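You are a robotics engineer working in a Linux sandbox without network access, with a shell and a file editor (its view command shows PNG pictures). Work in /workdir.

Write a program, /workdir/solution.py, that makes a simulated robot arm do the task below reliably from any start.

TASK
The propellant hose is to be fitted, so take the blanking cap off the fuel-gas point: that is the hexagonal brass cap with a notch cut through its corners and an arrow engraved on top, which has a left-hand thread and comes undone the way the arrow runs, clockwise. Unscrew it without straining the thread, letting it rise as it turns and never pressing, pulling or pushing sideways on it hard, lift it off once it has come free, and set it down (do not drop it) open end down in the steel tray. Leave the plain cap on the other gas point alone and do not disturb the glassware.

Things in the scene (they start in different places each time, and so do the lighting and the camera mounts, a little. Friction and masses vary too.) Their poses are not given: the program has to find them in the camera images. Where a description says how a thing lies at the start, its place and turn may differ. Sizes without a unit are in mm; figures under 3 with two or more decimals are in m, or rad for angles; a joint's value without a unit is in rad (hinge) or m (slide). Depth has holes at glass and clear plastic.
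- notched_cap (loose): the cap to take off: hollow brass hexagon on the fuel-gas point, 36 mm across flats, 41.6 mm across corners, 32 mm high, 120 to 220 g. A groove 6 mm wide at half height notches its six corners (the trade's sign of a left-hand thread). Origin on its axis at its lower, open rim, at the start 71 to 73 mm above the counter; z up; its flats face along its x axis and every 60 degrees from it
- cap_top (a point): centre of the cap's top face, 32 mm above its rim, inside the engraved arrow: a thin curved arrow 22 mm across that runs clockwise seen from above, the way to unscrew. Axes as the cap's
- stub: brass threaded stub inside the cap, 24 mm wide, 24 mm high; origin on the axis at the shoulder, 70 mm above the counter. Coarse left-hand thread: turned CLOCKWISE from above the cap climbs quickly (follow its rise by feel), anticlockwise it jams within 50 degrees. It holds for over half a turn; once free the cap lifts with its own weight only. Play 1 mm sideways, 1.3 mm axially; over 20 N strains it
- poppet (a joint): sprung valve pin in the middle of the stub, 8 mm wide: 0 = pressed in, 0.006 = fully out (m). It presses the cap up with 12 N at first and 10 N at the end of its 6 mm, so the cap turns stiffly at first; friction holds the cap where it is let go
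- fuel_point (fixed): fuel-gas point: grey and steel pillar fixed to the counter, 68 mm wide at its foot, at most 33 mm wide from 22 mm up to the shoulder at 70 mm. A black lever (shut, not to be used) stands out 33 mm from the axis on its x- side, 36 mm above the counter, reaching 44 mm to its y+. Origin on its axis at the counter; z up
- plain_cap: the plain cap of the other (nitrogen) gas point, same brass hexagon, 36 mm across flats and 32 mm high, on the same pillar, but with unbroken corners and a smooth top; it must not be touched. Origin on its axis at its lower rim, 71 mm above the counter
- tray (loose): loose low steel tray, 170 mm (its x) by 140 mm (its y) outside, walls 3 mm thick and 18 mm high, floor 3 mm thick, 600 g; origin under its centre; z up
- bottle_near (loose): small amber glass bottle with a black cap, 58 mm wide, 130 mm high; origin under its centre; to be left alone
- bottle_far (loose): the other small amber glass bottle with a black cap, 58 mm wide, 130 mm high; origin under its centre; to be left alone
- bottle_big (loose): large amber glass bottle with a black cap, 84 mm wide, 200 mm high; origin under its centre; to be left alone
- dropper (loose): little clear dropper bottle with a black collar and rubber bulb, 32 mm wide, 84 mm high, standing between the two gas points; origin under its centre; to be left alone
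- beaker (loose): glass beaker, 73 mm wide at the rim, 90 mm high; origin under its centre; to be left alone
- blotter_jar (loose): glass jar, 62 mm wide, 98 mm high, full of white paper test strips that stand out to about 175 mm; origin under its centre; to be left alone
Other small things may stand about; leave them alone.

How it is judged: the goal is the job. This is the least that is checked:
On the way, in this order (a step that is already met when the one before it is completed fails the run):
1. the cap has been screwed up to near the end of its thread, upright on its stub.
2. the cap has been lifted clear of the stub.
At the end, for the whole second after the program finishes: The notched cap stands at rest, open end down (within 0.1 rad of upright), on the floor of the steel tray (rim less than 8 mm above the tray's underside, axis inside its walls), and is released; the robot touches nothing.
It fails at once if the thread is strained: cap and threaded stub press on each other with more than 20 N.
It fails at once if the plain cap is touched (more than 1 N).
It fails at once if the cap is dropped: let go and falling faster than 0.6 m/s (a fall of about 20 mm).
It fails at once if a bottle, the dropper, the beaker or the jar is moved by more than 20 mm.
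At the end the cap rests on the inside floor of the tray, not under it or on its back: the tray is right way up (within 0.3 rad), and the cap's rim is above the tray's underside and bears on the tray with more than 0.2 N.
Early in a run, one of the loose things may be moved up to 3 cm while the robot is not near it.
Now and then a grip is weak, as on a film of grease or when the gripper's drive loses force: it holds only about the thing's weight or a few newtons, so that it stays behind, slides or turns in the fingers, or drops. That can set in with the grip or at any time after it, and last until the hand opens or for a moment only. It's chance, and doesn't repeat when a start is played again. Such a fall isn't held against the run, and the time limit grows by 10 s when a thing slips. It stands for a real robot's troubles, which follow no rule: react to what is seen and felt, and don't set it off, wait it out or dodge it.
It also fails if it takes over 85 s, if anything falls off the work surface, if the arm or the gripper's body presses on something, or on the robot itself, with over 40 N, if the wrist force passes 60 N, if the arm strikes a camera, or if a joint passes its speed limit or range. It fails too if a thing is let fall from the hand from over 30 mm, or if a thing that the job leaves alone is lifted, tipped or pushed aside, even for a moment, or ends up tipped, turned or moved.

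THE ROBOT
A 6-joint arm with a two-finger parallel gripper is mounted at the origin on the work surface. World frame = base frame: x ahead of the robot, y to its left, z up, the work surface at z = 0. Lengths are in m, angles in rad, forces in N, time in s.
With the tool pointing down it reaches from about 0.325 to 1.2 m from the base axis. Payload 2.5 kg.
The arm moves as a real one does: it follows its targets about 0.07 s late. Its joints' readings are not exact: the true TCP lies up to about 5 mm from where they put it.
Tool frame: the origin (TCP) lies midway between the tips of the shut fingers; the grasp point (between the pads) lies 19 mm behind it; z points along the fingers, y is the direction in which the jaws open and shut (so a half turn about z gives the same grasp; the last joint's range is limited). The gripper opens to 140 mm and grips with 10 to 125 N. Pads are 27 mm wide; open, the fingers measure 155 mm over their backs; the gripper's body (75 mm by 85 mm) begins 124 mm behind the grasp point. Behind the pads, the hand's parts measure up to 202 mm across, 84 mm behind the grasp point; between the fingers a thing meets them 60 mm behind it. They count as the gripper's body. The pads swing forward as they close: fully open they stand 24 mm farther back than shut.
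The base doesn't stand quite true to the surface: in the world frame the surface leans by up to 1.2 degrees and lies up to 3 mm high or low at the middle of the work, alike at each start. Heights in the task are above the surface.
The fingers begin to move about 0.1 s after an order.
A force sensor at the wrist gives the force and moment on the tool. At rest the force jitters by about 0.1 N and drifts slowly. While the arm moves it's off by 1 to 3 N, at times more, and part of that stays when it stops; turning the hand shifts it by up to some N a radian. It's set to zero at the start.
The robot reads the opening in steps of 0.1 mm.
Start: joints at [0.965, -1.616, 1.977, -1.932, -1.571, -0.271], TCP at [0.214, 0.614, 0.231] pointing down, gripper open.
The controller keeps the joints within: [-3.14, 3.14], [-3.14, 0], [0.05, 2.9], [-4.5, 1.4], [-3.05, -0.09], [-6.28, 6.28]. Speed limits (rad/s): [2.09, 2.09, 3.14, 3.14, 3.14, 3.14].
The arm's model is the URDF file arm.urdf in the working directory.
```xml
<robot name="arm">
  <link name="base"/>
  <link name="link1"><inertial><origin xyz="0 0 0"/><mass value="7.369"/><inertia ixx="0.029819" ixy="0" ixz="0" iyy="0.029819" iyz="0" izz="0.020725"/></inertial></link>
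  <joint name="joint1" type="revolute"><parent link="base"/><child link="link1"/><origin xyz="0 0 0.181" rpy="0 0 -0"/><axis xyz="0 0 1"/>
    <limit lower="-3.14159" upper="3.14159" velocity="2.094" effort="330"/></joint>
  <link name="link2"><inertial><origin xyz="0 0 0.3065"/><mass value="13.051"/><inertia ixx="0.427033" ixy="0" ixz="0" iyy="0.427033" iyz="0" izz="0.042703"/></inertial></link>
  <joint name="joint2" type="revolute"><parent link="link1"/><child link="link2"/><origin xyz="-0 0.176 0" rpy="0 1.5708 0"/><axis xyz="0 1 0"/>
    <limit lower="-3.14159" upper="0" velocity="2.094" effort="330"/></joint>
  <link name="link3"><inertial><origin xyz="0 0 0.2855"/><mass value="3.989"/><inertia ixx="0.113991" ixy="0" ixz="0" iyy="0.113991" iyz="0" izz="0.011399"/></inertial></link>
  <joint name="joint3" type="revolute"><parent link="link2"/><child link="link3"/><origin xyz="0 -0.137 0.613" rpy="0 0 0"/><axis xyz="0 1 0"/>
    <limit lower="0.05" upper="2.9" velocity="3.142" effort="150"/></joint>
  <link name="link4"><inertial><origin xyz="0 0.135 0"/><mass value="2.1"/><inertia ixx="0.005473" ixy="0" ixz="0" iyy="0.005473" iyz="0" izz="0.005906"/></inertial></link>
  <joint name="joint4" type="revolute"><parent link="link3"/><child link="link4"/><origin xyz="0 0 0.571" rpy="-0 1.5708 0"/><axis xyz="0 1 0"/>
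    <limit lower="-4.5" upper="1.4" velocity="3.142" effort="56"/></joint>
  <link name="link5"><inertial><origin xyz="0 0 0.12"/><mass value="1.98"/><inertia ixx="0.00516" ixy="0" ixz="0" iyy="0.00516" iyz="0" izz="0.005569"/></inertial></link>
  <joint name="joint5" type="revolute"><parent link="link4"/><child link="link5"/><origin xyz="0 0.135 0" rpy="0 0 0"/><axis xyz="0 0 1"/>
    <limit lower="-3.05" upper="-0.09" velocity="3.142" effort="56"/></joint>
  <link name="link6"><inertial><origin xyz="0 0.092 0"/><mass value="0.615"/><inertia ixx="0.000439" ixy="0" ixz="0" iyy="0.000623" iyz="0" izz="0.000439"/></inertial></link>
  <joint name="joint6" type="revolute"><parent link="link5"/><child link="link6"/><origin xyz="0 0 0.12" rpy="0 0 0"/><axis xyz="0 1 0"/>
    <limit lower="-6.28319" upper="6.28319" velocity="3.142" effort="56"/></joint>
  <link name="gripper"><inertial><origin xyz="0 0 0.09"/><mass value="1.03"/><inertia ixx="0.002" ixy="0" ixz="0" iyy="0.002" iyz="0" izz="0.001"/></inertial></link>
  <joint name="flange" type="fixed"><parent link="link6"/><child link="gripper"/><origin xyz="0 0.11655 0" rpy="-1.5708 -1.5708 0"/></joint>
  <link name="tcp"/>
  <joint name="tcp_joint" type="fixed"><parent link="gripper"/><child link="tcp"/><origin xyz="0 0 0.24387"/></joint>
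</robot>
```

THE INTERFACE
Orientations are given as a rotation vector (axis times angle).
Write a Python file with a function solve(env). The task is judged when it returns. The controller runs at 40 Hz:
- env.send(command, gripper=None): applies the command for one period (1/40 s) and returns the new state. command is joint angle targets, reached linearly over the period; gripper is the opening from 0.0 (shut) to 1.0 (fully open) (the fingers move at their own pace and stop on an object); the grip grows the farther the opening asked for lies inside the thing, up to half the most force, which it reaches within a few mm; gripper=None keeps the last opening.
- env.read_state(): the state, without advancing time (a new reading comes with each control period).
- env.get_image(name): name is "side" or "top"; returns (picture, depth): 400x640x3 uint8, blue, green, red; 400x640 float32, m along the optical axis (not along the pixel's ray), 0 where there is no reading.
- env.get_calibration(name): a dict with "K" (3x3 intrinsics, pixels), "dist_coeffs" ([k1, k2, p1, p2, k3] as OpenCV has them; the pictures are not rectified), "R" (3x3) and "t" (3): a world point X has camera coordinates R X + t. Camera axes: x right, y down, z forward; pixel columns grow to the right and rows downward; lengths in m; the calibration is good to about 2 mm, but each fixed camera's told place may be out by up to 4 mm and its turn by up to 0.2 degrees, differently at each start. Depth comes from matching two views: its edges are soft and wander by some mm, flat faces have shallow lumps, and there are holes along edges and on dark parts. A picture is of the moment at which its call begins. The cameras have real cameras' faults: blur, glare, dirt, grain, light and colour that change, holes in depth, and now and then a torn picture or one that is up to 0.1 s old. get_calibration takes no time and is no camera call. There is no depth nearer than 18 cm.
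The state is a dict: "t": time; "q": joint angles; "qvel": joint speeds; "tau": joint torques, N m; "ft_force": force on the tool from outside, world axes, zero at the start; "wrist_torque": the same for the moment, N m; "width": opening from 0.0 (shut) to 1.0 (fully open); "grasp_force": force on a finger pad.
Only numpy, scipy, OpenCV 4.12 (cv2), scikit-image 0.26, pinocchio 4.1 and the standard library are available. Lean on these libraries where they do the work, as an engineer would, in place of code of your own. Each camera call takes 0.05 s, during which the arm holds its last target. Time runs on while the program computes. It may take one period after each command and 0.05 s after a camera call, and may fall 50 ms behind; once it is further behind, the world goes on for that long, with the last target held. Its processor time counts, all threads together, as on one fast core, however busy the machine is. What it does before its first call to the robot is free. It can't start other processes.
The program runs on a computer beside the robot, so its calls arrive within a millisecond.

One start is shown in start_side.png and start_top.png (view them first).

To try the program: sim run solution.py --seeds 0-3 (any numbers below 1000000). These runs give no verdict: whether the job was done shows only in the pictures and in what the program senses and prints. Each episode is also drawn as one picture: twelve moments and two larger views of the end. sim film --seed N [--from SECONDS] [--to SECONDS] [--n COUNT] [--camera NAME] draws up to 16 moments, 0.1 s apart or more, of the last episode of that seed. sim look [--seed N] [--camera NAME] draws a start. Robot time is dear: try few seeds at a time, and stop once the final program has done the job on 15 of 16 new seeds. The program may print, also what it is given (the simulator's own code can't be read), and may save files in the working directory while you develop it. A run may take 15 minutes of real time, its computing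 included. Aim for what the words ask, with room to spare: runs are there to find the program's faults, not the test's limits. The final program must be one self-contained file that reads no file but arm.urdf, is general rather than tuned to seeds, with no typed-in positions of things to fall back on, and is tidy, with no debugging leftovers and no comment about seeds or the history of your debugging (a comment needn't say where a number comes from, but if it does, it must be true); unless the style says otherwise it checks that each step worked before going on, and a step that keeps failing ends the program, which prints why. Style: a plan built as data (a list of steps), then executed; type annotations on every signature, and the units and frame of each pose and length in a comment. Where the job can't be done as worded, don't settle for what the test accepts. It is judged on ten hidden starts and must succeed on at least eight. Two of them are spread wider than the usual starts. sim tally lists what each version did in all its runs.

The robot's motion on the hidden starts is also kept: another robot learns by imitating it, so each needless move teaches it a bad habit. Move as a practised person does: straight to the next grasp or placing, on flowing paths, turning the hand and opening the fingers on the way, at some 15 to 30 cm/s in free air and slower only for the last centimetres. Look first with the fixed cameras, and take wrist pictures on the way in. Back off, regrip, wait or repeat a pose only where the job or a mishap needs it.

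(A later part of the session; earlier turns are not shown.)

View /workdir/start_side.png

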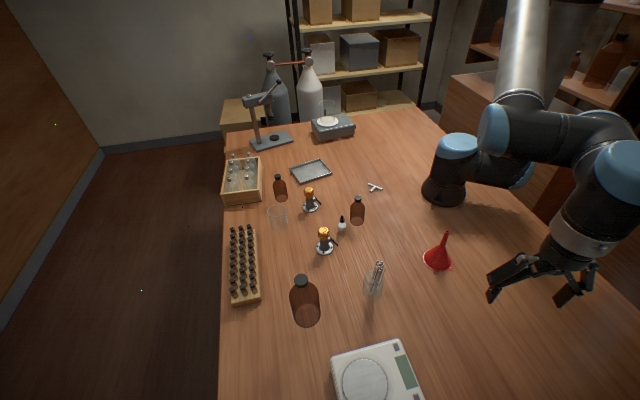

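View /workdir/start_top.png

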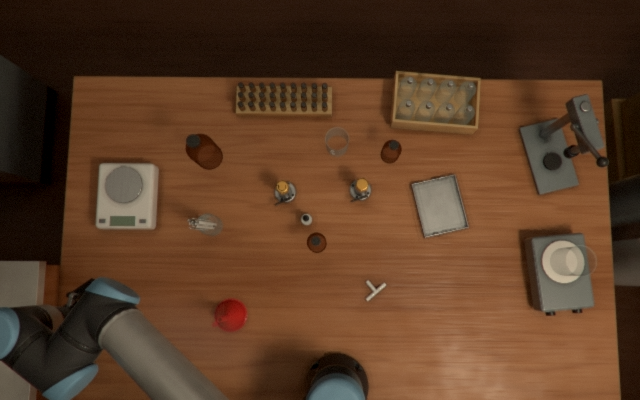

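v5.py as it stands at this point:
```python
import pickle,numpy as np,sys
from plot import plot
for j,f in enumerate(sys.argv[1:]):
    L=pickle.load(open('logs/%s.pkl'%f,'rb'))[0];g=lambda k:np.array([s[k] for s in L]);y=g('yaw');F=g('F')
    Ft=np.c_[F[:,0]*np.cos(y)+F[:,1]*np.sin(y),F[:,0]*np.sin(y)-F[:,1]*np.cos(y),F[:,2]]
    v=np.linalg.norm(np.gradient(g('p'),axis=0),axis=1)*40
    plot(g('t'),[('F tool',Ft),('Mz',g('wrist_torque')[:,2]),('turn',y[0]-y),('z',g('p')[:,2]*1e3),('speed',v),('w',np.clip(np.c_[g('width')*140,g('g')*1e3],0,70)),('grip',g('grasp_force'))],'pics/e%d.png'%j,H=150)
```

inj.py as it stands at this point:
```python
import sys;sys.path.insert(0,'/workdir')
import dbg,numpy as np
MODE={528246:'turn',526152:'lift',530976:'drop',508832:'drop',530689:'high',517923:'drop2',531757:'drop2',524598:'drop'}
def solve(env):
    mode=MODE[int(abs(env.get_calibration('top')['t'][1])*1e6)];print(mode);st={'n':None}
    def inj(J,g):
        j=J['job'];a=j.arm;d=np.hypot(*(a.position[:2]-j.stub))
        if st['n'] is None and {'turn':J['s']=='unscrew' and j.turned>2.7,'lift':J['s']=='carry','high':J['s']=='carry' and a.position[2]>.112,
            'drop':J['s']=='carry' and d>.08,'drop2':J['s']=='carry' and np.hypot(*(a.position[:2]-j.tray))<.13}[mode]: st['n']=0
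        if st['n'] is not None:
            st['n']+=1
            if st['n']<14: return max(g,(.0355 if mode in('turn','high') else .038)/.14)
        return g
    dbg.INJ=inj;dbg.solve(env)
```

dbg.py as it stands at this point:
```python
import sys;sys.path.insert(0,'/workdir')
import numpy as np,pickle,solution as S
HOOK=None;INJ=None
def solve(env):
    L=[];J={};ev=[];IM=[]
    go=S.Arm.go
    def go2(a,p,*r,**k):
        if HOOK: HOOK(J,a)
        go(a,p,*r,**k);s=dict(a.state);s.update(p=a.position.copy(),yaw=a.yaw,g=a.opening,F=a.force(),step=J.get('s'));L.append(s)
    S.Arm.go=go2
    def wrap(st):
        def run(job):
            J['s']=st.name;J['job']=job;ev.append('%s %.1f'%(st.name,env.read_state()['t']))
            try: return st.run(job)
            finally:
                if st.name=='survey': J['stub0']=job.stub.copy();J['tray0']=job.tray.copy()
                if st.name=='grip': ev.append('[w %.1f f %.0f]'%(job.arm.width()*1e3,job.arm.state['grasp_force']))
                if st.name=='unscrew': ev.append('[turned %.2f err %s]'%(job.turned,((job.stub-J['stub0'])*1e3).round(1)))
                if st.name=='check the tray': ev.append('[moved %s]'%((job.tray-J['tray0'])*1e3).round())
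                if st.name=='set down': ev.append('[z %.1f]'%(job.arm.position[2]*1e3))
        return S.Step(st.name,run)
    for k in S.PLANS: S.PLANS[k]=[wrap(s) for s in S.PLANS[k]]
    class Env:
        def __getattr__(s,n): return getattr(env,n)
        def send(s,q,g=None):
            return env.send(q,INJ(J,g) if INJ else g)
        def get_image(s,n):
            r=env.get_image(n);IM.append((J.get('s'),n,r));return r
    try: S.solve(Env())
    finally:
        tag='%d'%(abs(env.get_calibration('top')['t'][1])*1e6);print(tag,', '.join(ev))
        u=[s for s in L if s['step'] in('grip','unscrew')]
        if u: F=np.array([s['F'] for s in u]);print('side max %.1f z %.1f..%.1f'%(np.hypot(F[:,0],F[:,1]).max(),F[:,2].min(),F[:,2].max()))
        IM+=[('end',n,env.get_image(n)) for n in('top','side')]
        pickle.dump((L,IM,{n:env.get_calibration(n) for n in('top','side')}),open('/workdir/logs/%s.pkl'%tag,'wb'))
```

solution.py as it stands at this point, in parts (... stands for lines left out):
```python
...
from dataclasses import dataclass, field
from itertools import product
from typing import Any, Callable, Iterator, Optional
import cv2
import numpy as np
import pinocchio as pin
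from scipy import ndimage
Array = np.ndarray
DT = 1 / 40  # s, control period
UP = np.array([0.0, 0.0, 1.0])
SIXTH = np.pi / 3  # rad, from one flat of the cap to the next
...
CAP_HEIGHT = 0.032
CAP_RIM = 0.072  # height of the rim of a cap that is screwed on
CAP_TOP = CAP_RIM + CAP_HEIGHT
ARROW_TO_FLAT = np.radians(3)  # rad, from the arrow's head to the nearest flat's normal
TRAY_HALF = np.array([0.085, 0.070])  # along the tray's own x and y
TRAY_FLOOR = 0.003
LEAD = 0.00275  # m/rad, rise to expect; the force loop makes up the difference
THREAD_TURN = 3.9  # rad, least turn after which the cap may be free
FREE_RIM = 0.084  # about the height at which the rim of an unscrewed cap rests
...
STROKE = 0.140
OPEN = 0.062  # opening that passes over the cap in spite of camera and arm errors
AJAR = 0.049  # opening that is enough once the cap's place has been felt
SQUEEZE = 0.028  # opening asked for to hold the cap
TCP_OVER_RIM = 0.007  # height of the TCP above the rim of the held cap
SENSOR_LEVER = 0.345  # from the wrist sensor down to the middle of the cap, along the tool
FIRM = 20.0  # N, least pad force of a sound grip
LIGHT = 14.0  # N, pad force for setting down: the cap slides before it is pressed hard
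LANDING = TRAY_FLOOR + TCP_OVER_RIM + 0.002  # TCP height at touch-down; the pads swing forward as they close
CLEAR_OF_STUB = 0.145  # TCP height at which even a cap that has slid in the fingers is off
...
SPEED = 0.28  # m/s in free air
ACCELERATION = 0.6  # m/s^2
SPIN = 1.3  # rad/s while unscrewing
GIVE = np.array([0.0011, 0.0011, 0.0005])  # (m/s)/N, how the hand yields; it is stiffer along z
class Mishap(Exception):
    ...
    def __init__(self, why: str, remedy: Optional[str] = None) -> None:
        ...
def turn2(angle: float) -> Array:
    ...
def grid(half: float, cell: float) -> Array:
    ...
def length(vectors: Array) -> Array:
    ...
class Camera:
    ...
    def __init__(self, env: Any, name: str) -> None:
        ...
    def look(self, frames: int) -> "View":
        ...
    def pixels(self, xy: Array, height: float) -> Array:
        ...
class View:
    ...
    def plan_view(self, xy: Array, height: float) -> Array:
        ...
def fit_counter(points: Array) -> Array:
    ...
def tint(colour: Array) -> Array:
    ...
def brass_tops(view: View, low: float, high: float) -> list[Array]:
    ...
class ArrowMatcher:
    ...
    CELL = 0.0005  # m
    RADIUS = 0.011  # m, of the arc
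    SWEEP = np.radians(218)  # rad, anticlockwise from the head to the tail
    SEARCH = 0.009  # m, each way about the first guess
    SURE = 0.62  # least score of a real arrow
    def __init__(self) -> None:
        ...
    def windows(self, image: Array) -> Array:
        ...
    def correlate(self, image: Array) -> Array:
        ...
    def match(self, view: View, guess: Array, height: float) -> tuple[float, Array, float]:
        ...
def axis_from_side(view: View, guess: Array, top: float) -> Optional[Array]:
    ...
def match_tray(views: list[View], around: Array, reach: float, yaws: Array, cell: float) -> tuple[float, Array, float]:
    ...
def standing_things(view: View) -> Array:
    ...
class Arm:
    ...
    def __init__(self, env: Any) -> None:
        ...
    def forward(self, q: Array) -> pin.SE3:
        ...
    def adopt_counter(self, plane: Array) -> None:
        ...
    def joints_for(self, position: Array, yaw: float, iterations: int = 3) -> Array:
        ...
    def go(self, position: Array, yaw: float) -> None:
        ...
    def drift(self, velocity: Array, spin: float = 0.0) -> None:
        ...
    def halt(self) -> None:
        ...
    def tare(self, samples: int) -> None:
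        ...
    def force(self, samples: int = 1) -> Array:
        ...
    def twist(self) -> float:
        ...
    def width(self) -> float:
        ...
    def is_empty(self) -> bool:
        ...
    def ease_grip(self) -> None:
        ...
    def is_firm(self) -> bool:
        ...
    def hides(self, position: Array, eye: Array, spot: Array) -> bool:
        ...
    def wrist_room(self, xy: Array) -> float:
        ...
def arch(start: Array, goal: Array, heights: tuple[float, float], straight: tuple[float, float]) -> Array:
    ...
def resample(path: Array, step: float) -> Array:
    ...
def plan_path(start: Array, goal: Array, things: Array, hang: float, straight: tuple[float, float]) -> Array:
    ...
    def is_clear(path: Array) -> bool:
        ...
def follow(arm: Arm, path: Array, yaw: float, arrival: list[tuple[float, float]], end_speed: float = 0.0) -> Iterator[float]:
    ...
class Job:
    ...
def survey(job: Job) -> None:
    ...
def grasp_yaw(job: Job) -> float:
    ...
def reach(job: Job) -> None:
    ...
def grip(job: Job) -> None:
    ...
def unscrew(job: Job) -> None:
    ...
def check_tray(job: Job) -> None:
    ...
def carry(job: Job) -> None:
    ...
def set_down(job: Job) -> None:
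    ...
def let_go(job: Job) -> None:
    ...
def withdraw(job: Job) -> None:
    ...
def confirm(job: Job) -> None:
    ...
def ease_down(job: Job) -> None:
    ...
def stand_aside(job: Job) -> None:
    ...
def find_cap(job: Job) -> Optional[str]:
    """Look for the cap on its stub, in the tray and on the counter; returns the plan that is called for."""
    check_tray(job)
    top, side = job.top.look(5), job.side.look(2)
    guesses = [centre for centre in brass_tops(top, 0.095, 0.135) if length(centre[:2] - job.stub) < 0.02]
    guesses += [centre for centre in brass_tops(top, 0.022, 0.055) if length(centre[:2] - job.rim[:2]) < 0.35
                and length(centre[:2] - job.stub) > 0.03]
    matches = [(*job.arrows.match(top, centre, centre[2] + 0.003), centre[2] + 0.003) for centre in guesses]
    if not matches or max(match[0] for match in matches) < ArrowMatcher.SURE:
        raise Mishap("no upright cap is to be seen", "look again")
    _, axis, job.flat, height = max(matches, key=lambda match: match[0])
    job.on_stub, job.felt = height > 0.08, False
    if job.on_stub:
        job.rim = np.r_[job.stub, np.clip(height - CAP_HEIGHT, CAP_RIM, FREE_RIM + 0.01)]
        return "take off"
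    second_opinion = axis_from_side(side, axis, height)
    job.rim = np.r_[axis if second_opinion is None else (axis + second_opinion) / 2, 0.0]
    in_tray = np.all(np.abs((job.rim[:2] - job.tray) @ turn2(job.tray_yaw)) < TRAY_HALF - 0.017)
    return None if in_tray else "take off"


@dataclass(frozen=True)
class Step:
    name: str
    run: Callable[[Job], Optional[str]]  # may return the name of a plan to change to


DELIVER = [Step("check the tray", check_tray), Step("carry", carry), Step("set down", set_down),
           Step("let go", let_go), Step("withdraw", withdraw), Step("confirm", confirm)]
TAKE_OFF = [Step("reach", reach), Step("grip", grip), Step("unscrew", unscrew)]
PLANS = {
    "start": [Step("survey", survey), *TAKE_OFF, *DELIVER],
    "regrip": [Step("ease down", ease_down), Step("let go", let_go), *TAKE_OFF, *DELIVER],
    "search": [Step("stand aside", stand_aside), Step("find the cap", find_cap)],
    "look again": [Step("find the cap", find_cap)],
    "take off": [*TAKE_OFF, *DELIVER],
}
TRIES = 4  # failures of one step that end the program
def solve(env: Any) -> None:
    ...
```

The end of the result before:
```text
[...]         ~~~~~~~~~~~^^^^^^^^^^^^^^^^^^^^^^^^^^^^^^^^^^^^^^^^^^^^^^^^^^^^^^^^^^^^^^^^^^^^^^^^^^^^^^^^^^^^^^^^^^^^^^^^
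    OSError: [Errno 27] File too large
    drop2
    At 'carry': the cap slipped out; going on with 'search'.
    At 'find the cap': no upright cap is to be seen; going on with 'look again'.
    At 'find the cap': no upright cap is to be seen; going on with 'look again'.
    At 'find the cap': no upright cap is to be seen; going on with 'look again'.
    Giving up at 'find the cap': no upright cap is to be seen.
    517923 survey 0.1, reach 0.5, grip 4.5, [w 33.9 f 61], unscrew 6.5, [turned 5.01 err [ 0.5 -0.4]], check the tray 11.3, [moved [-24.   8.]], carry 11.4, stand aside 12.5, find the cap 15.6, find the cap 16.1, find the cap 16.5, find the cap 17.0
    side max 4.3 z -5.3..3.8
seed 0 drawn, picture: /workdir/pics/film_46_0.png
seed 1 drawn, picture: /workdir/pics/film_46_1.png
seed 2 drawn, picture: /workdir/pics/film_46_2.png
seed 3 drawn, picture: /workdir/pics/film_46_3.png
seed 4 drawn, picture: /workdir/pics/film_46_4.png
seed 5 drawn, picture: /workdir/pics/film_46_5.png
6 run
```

```bash
cd /workdir; python3 v5.py 528246 526152; python3 -c "
import cv2,numpy as np
cv2.imwrite('pics/a.png',cv2.resize(np.vstack([cv2.imread('pics/film_46_%d.png'%i)[740:1060,100:1100] for i in (2,3,5)]),None,fx=1.7,fy=1.7,interpolation=2))"; ls -la logs
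```

View /workdir/pics/a.png

View /workdir/pics/e0.png

```text
total 392280
drwxr-xr-x 2 agent agent     4096 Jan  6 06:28 .
drwxr-xr-x 5 agent agent     4096 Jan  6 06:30 ..
-rw-r--r-- 1 agent agent 21829248 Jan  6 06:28 504470.pkl
-rw-r--r-- 1 agent agent 67108864 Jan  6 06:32 508832.pkl
-rw-r--r-- 1 agent agent 67108864 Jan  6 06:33 517923.pkl
-rw-r--r-- 1 agent agent 21827142 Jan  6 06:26 524598.pkl
-rw-r--r-- 1 agent agent 21835833 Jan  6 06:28 524909.pkl
-rw-r--r-- 1 agent agent 21852009 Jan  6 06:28 525209.pkl
-rw-r--r-- 1 agent agent 25531320 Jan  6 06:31 526152.pkl
-rw-r--r-- 1 agent agent 21923110 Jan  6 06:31 528246.pkl
-rw-r--r-- 1 agent agent 21835751 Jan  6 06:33 530689.pkl
-rw-r--r-- 1 agent agent 67108864 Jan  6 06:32 530976.pkl
-rw-r--r-- 1 agent agent 21835284 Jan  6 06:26 531757.pkl
-rw-r--r-- 1 agent agent 21873030 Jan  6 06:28 534345.pkl
```

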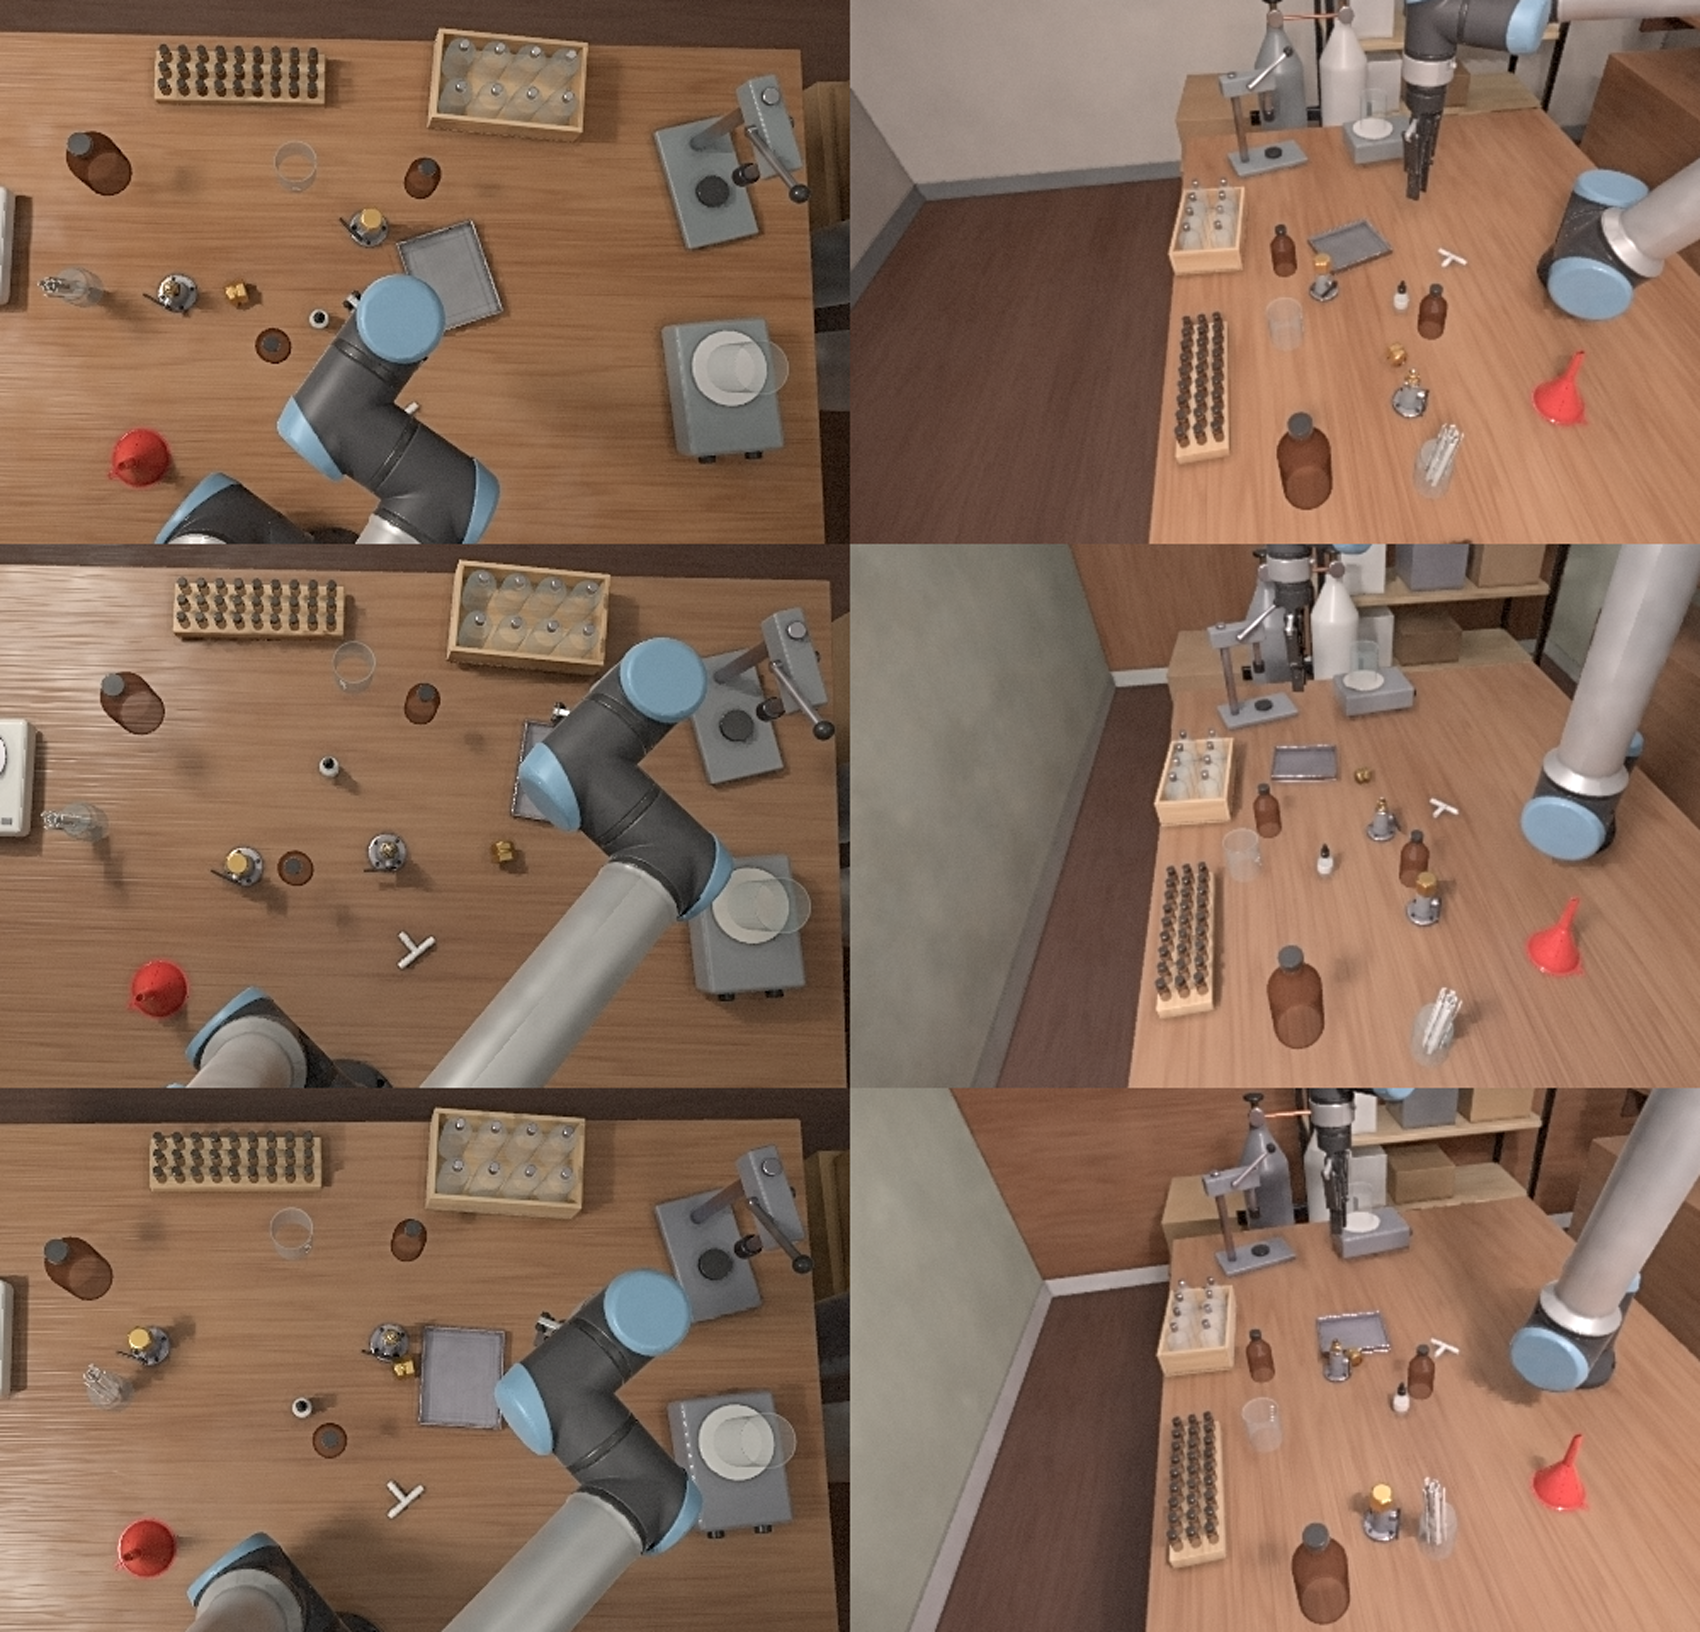

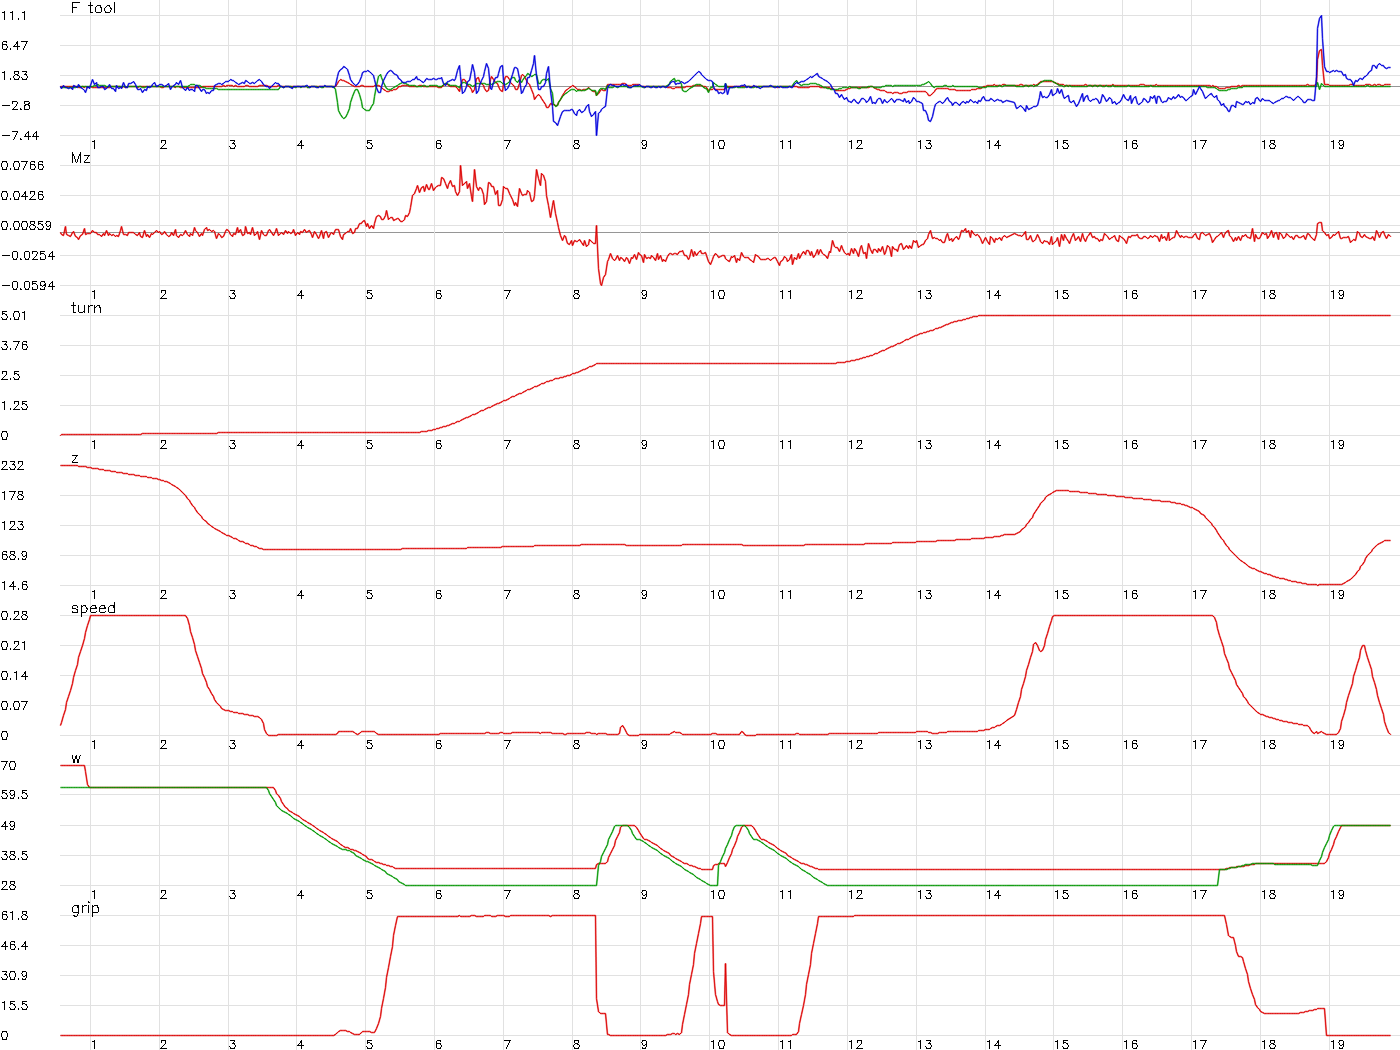

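```bash
cd /workdir; rm logs/*; sed -i "s/r=env.get_image(n);IM.append((J.get('s'),n,r));return r/r=env.get_image(n)\n            if J.get('s')=='find the cap' and len(IM)<27: IM.append((J.get('s'),n,r))\n            return r/" dbg.py
cat > inj.py <<'E'
import sys;sys.path.insert(0,'/workdir')
import dbg,numpy as np
def solve(env):
    tag=int(abs(env.get_calibration('top')['t'][1])*1e6);frac=.3+.4*(tag%7)/6;st={'n':None}
    if ONCE: dbg.S.TRIES=1;dbg.S.PLANS['search']=dbg.S.PLANS['search']
    def inj(J,g):
        j=J['job'];a=j.arm;d=np.hypot(*(a.position[:2]-j.stub))
        if st['n'] is None and J['s']=='carry' and d>frac*np.hypot(*(j.tray-j.stub)): st['n']=0
        if st['n'] is not None:
            st['n']+=1
            if st['n']<10: return max(g,.038/.14)
        return g
    dbg.INJ=inj;dbg.solve(env)
ONCE=False
E
sed -i 's/^ONCE=False/ONCE=False;dbg.S.TRIES=2/' inj.py
sim run inj.py --seeds 12-17 | grep -v -e printed -e drawn -e peaks
cat > v7.py <<'E'
import pickle,glob,numpy as np,cv2,solution as S
class E:
    def __init__(s,IM,cal,k=0): s.q={n:[i[2] for i in IM if i[1]==n and i[0]=='find the cap'][1+k*m:] for n,m in(('top',6),('side',3))};s.cal=cal
    def get_calibration(s,n): return s.cal[n]
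    def get_image(s,n): return s.q[n].pop(0)
def load():
  for f in sorted(glob.glob('logs/*.pkl')):
    L,IM,cal=pickle.load(open(f,'rb'))
    if len(IM)<9: continue
    e=E(IM,cal);yield f,S.Camera(e,'top').look(5),S.Camera(e,'side').look(2),[s for s in L if s['step']=='carry'][-1]['p']
if __name__=='__main__':
  o=[]
  for f,t,s,p in load():
    c=[c for c in S.brass_tops(t,.022,.055)];print(f,p.round(3),np.round(c,3))
    if not c: continue
    c=min(c,key=lambda c:np.hypot(*(c-p)[:2]));xy=c[:2]+S.grid(.04,.0003);px=t.camera.pixels(xy,.03)
    h=cv2.remap(t.points[...,2].copy(),px,None,0);u,v=s.camera.pixels(c[None,None,:2],.018)[0,0].astype(int)
    cm=lambda h:cv2.applyColorMap(np.nan_to_num(h/.05*255).clip(0,255).astype(np.uint8),cv2.COLORMAP_TURBO)
    o.append(np.hstack([t.plan_view(xy,.03).clip(0,255).astype(np.uint8),cm(h),cv2.resize(s.colour[v-12:v+13,u-12:u+13],(267,267),interpolation=2).clip(0,255).astype(np.uint8),cv2.resize(cm(s.points[v-12:v+13,u-12:u+13,2]),(267,267),interpolation=0)]))
  cv2.imwrite('pics/a.png',np.vstack(o))
E
python3 v7.py
```

View /workdir/pics/a.png

```text
seed 12: ran (18.52 s, 0.39 s of it while the program computed)
    At 'carry': the cap slipped out; going on with 'search'.
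    At 'find the cap': no upright cap is to be seen; going on with 'look again'.
    Giving up at 'find the cap': no upright cap is to be seen.
    527182 survey 0.1, reach 0.5, grip 4.4, [w 33.5 f 61], unscrew 6.3, [turned 4.79 err [-0.4 -2.4]], check the tray 11.1, [moved [-12.   8.]], carry 11.2, stand aside 12.5, find the cap 15.9, find the cap 16.5
    side max 4.5 z -5.9..3.4
seed 13: ran (25.21 s, 0.16 s of it while the program computed)
    At 'carry': the cap slipped out; going on with 'search'.
    The notched cap stands in the tray.
    523090 survey 0.1, reach 0.5, grip 4.1, [w 33.6 f 61], unscrew 6.1, [turned 4.78 err [-3.1  1.1]], check the tray 10.8, [moved [ -4. -28.]], carry 10.9, stand aside 12.5, find the cap 15.0, reach 15.5, grip 17.5, [w 33.9 f 61], unscrew 19.4, [turned 4.78 err [-3.1  1.1]], check the tray 19.4, [moved [  0. -36.]], carry 19.5, set down 22.2, [z 10.8], let go 22.7, withdraw 23.0, confirm 23.8
    side max 4.7 z -4.9..4.7
seed 14: ran (17.8 s, 0.55 s of it while the program computed)
    At 'carry': the cap slipped out; going on with 'search'.
    At 'find the cap': no upright cap is to be seen; going on with 'look again'.
    Giving up at 'find the cap': no upright cap is to be seen.
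    504658 survey 0.1, reach 0.6, grip 4.4, [w 33.6 f 61], unscrew 6.3, [turned 5.00 err [ 0.1 -0.3]], check the tray 11.2, [moved [24. -4.]], carry 11.3, stand aside 12.6, find the cap 15.2, find the cap 15.8
    side max 5.3 z -7.2..3.9
seed 15: ran (18.36 s, 0.36 s of it while the program computed)
    At 'carry': the cap slipped out; going on with 'search'.
    At 'find the cap': no upright cap is to be seen; going on with 'look again'.
    Giving up at 'find the cap': no upright cap is to be seen.
    513687 survey 0.1, reach 0.5, grip 3.3, [w 33.3 f 61], unscrew 5.2, [turned 5.04 err [1.  2.2]], check the tray 10.5, [moved [20. 16.]], carry 10.6, stand aside 13.0, find the cap 15.8, find the cap 16.4
    side max 4.6 z -5.6..4.3
seed 16: ran (19.01 s, 0.33 s of it while the program computed)
    At 'carry': the cap slipped out; going on with 'search'.
    At 'find the cap': no upright cap is to be seen; going on with 'look again'.
    Giving up at 'find the cap': no upright cap is to be seen.
    536715 survey 0.1, reach 0.5, grip 4.9, [w 33.9 f 59], unscrew 6.8, [turned 4.77 err [-2.1  7.2]], check the tray 11.9, [moved [ -8. -16.]], carry 12.0, stand aside 13.3, find the cap 16.5, find the cap 17.1
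    side max 5.0 z -4.9..3.4
seed 17: ran (18.45 s, 0.4 s of it while the program computed)
    At 'carry': the cap slipped out; going on with 'search'.
    At 'find the cap': no upright cap is to be seen; going on with 'look again'.
    Giving up at 'find the cap': no upright cap is to be seen.
    514275 survey 0.1, reach 0.6, grip 3.9, [w 33.7 f 61], unscrew 5.8, [turned 4.82 err [0.1 3.5]], check the tray 10.7, [moved [  0. -16.]], carry 10.8, stand aside 12.8, find the cap 16.0, find the cap 16.5
    side max 4.8 z -5.3..4.0
6 run
logs/504658.pkl [ 0.63  -0.223  0.159] [[ 0.49  -0.171  0.031]
 [ 0.932 -0.248  0.045]
 [ 0.862 -0.419  0.043]
 [ 0.925 -0.372  0.045]
 [ 0.934 -0.306  0.045]
 [ 0.866  0.033  0.029]
 [ 0.894 -0.434  0.044]]
logs/513687.pkl [ 0.65  -0.168  0.136] [[ 0.924 -0.373  0.048]
 [ 0.935 -0.248  0.044]
 [ 0.931 -0.307  0.043]
 [ 0.864  0.141  0.031]
 [ 0.868  0.19   0.032]
 [ 0.859  0.059  0.033]
 [ 0.867  0.094  0.033]
 [ 0.876  0.035  0.029]]
logs/514275.pkl [ 0.575 -0.211  0.104] [[ 0.555 -0.175  0.032]
 [ 0.923 -0.371  0.042]
 [ 0.933 -0.25   0.04 ]
 [ 0.928 -0.187  0.042]
 [ 0.859 -0.433  0.041]
 [ 0.86  -0.417  0.043]
 [ 0.79  -0.408  0.044]
 [ 0.874 -0.171  0.041]
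 [ 0.858  0.317  0.031]]
logs/523090.pkl [ 0.47  -0.388  0.015] [[ 0.418 -0.206  0.031]
 [ 0.871 -0.419  0.04 ]
 [ 0.802 -0.413  0.043]
 [ 0.934 -0.314  0.043]
 [ 0.874 -0.436  0.043]
 [ 0.866  0.287  0.033]
 [ 0.874  0.253  0.033]
 [ 0.887  0.314  0.036]]
logs/527182.pkl [ 0.574 -0.211  0.068] [[ 0.519 -0.243  0.031]
 [ 0.866 -0.418  0.042]
 [ 0.796 -0.408  0.044]
 [ 0.93  -0.312  0.045]
 [ 0.936 -0.251  0.042]
 [ 0.861  0.288  0.032]
 [ 0.824 -0.43   0.046]
 [ 0.896  0.312  0.037]]
logs/536715.pkl [ 0.459 -0.376  0.089] [[ 0.405 -0.421  0.033]
 [ 0.866 -0.425  0.04 ]
 [ 0.929 -0.319  0.042]
 [ 0.935 -0.258  0.044]
 [ 0.794 -0.416  0.046]
 [ 0.867  0.29   0.033]]
```

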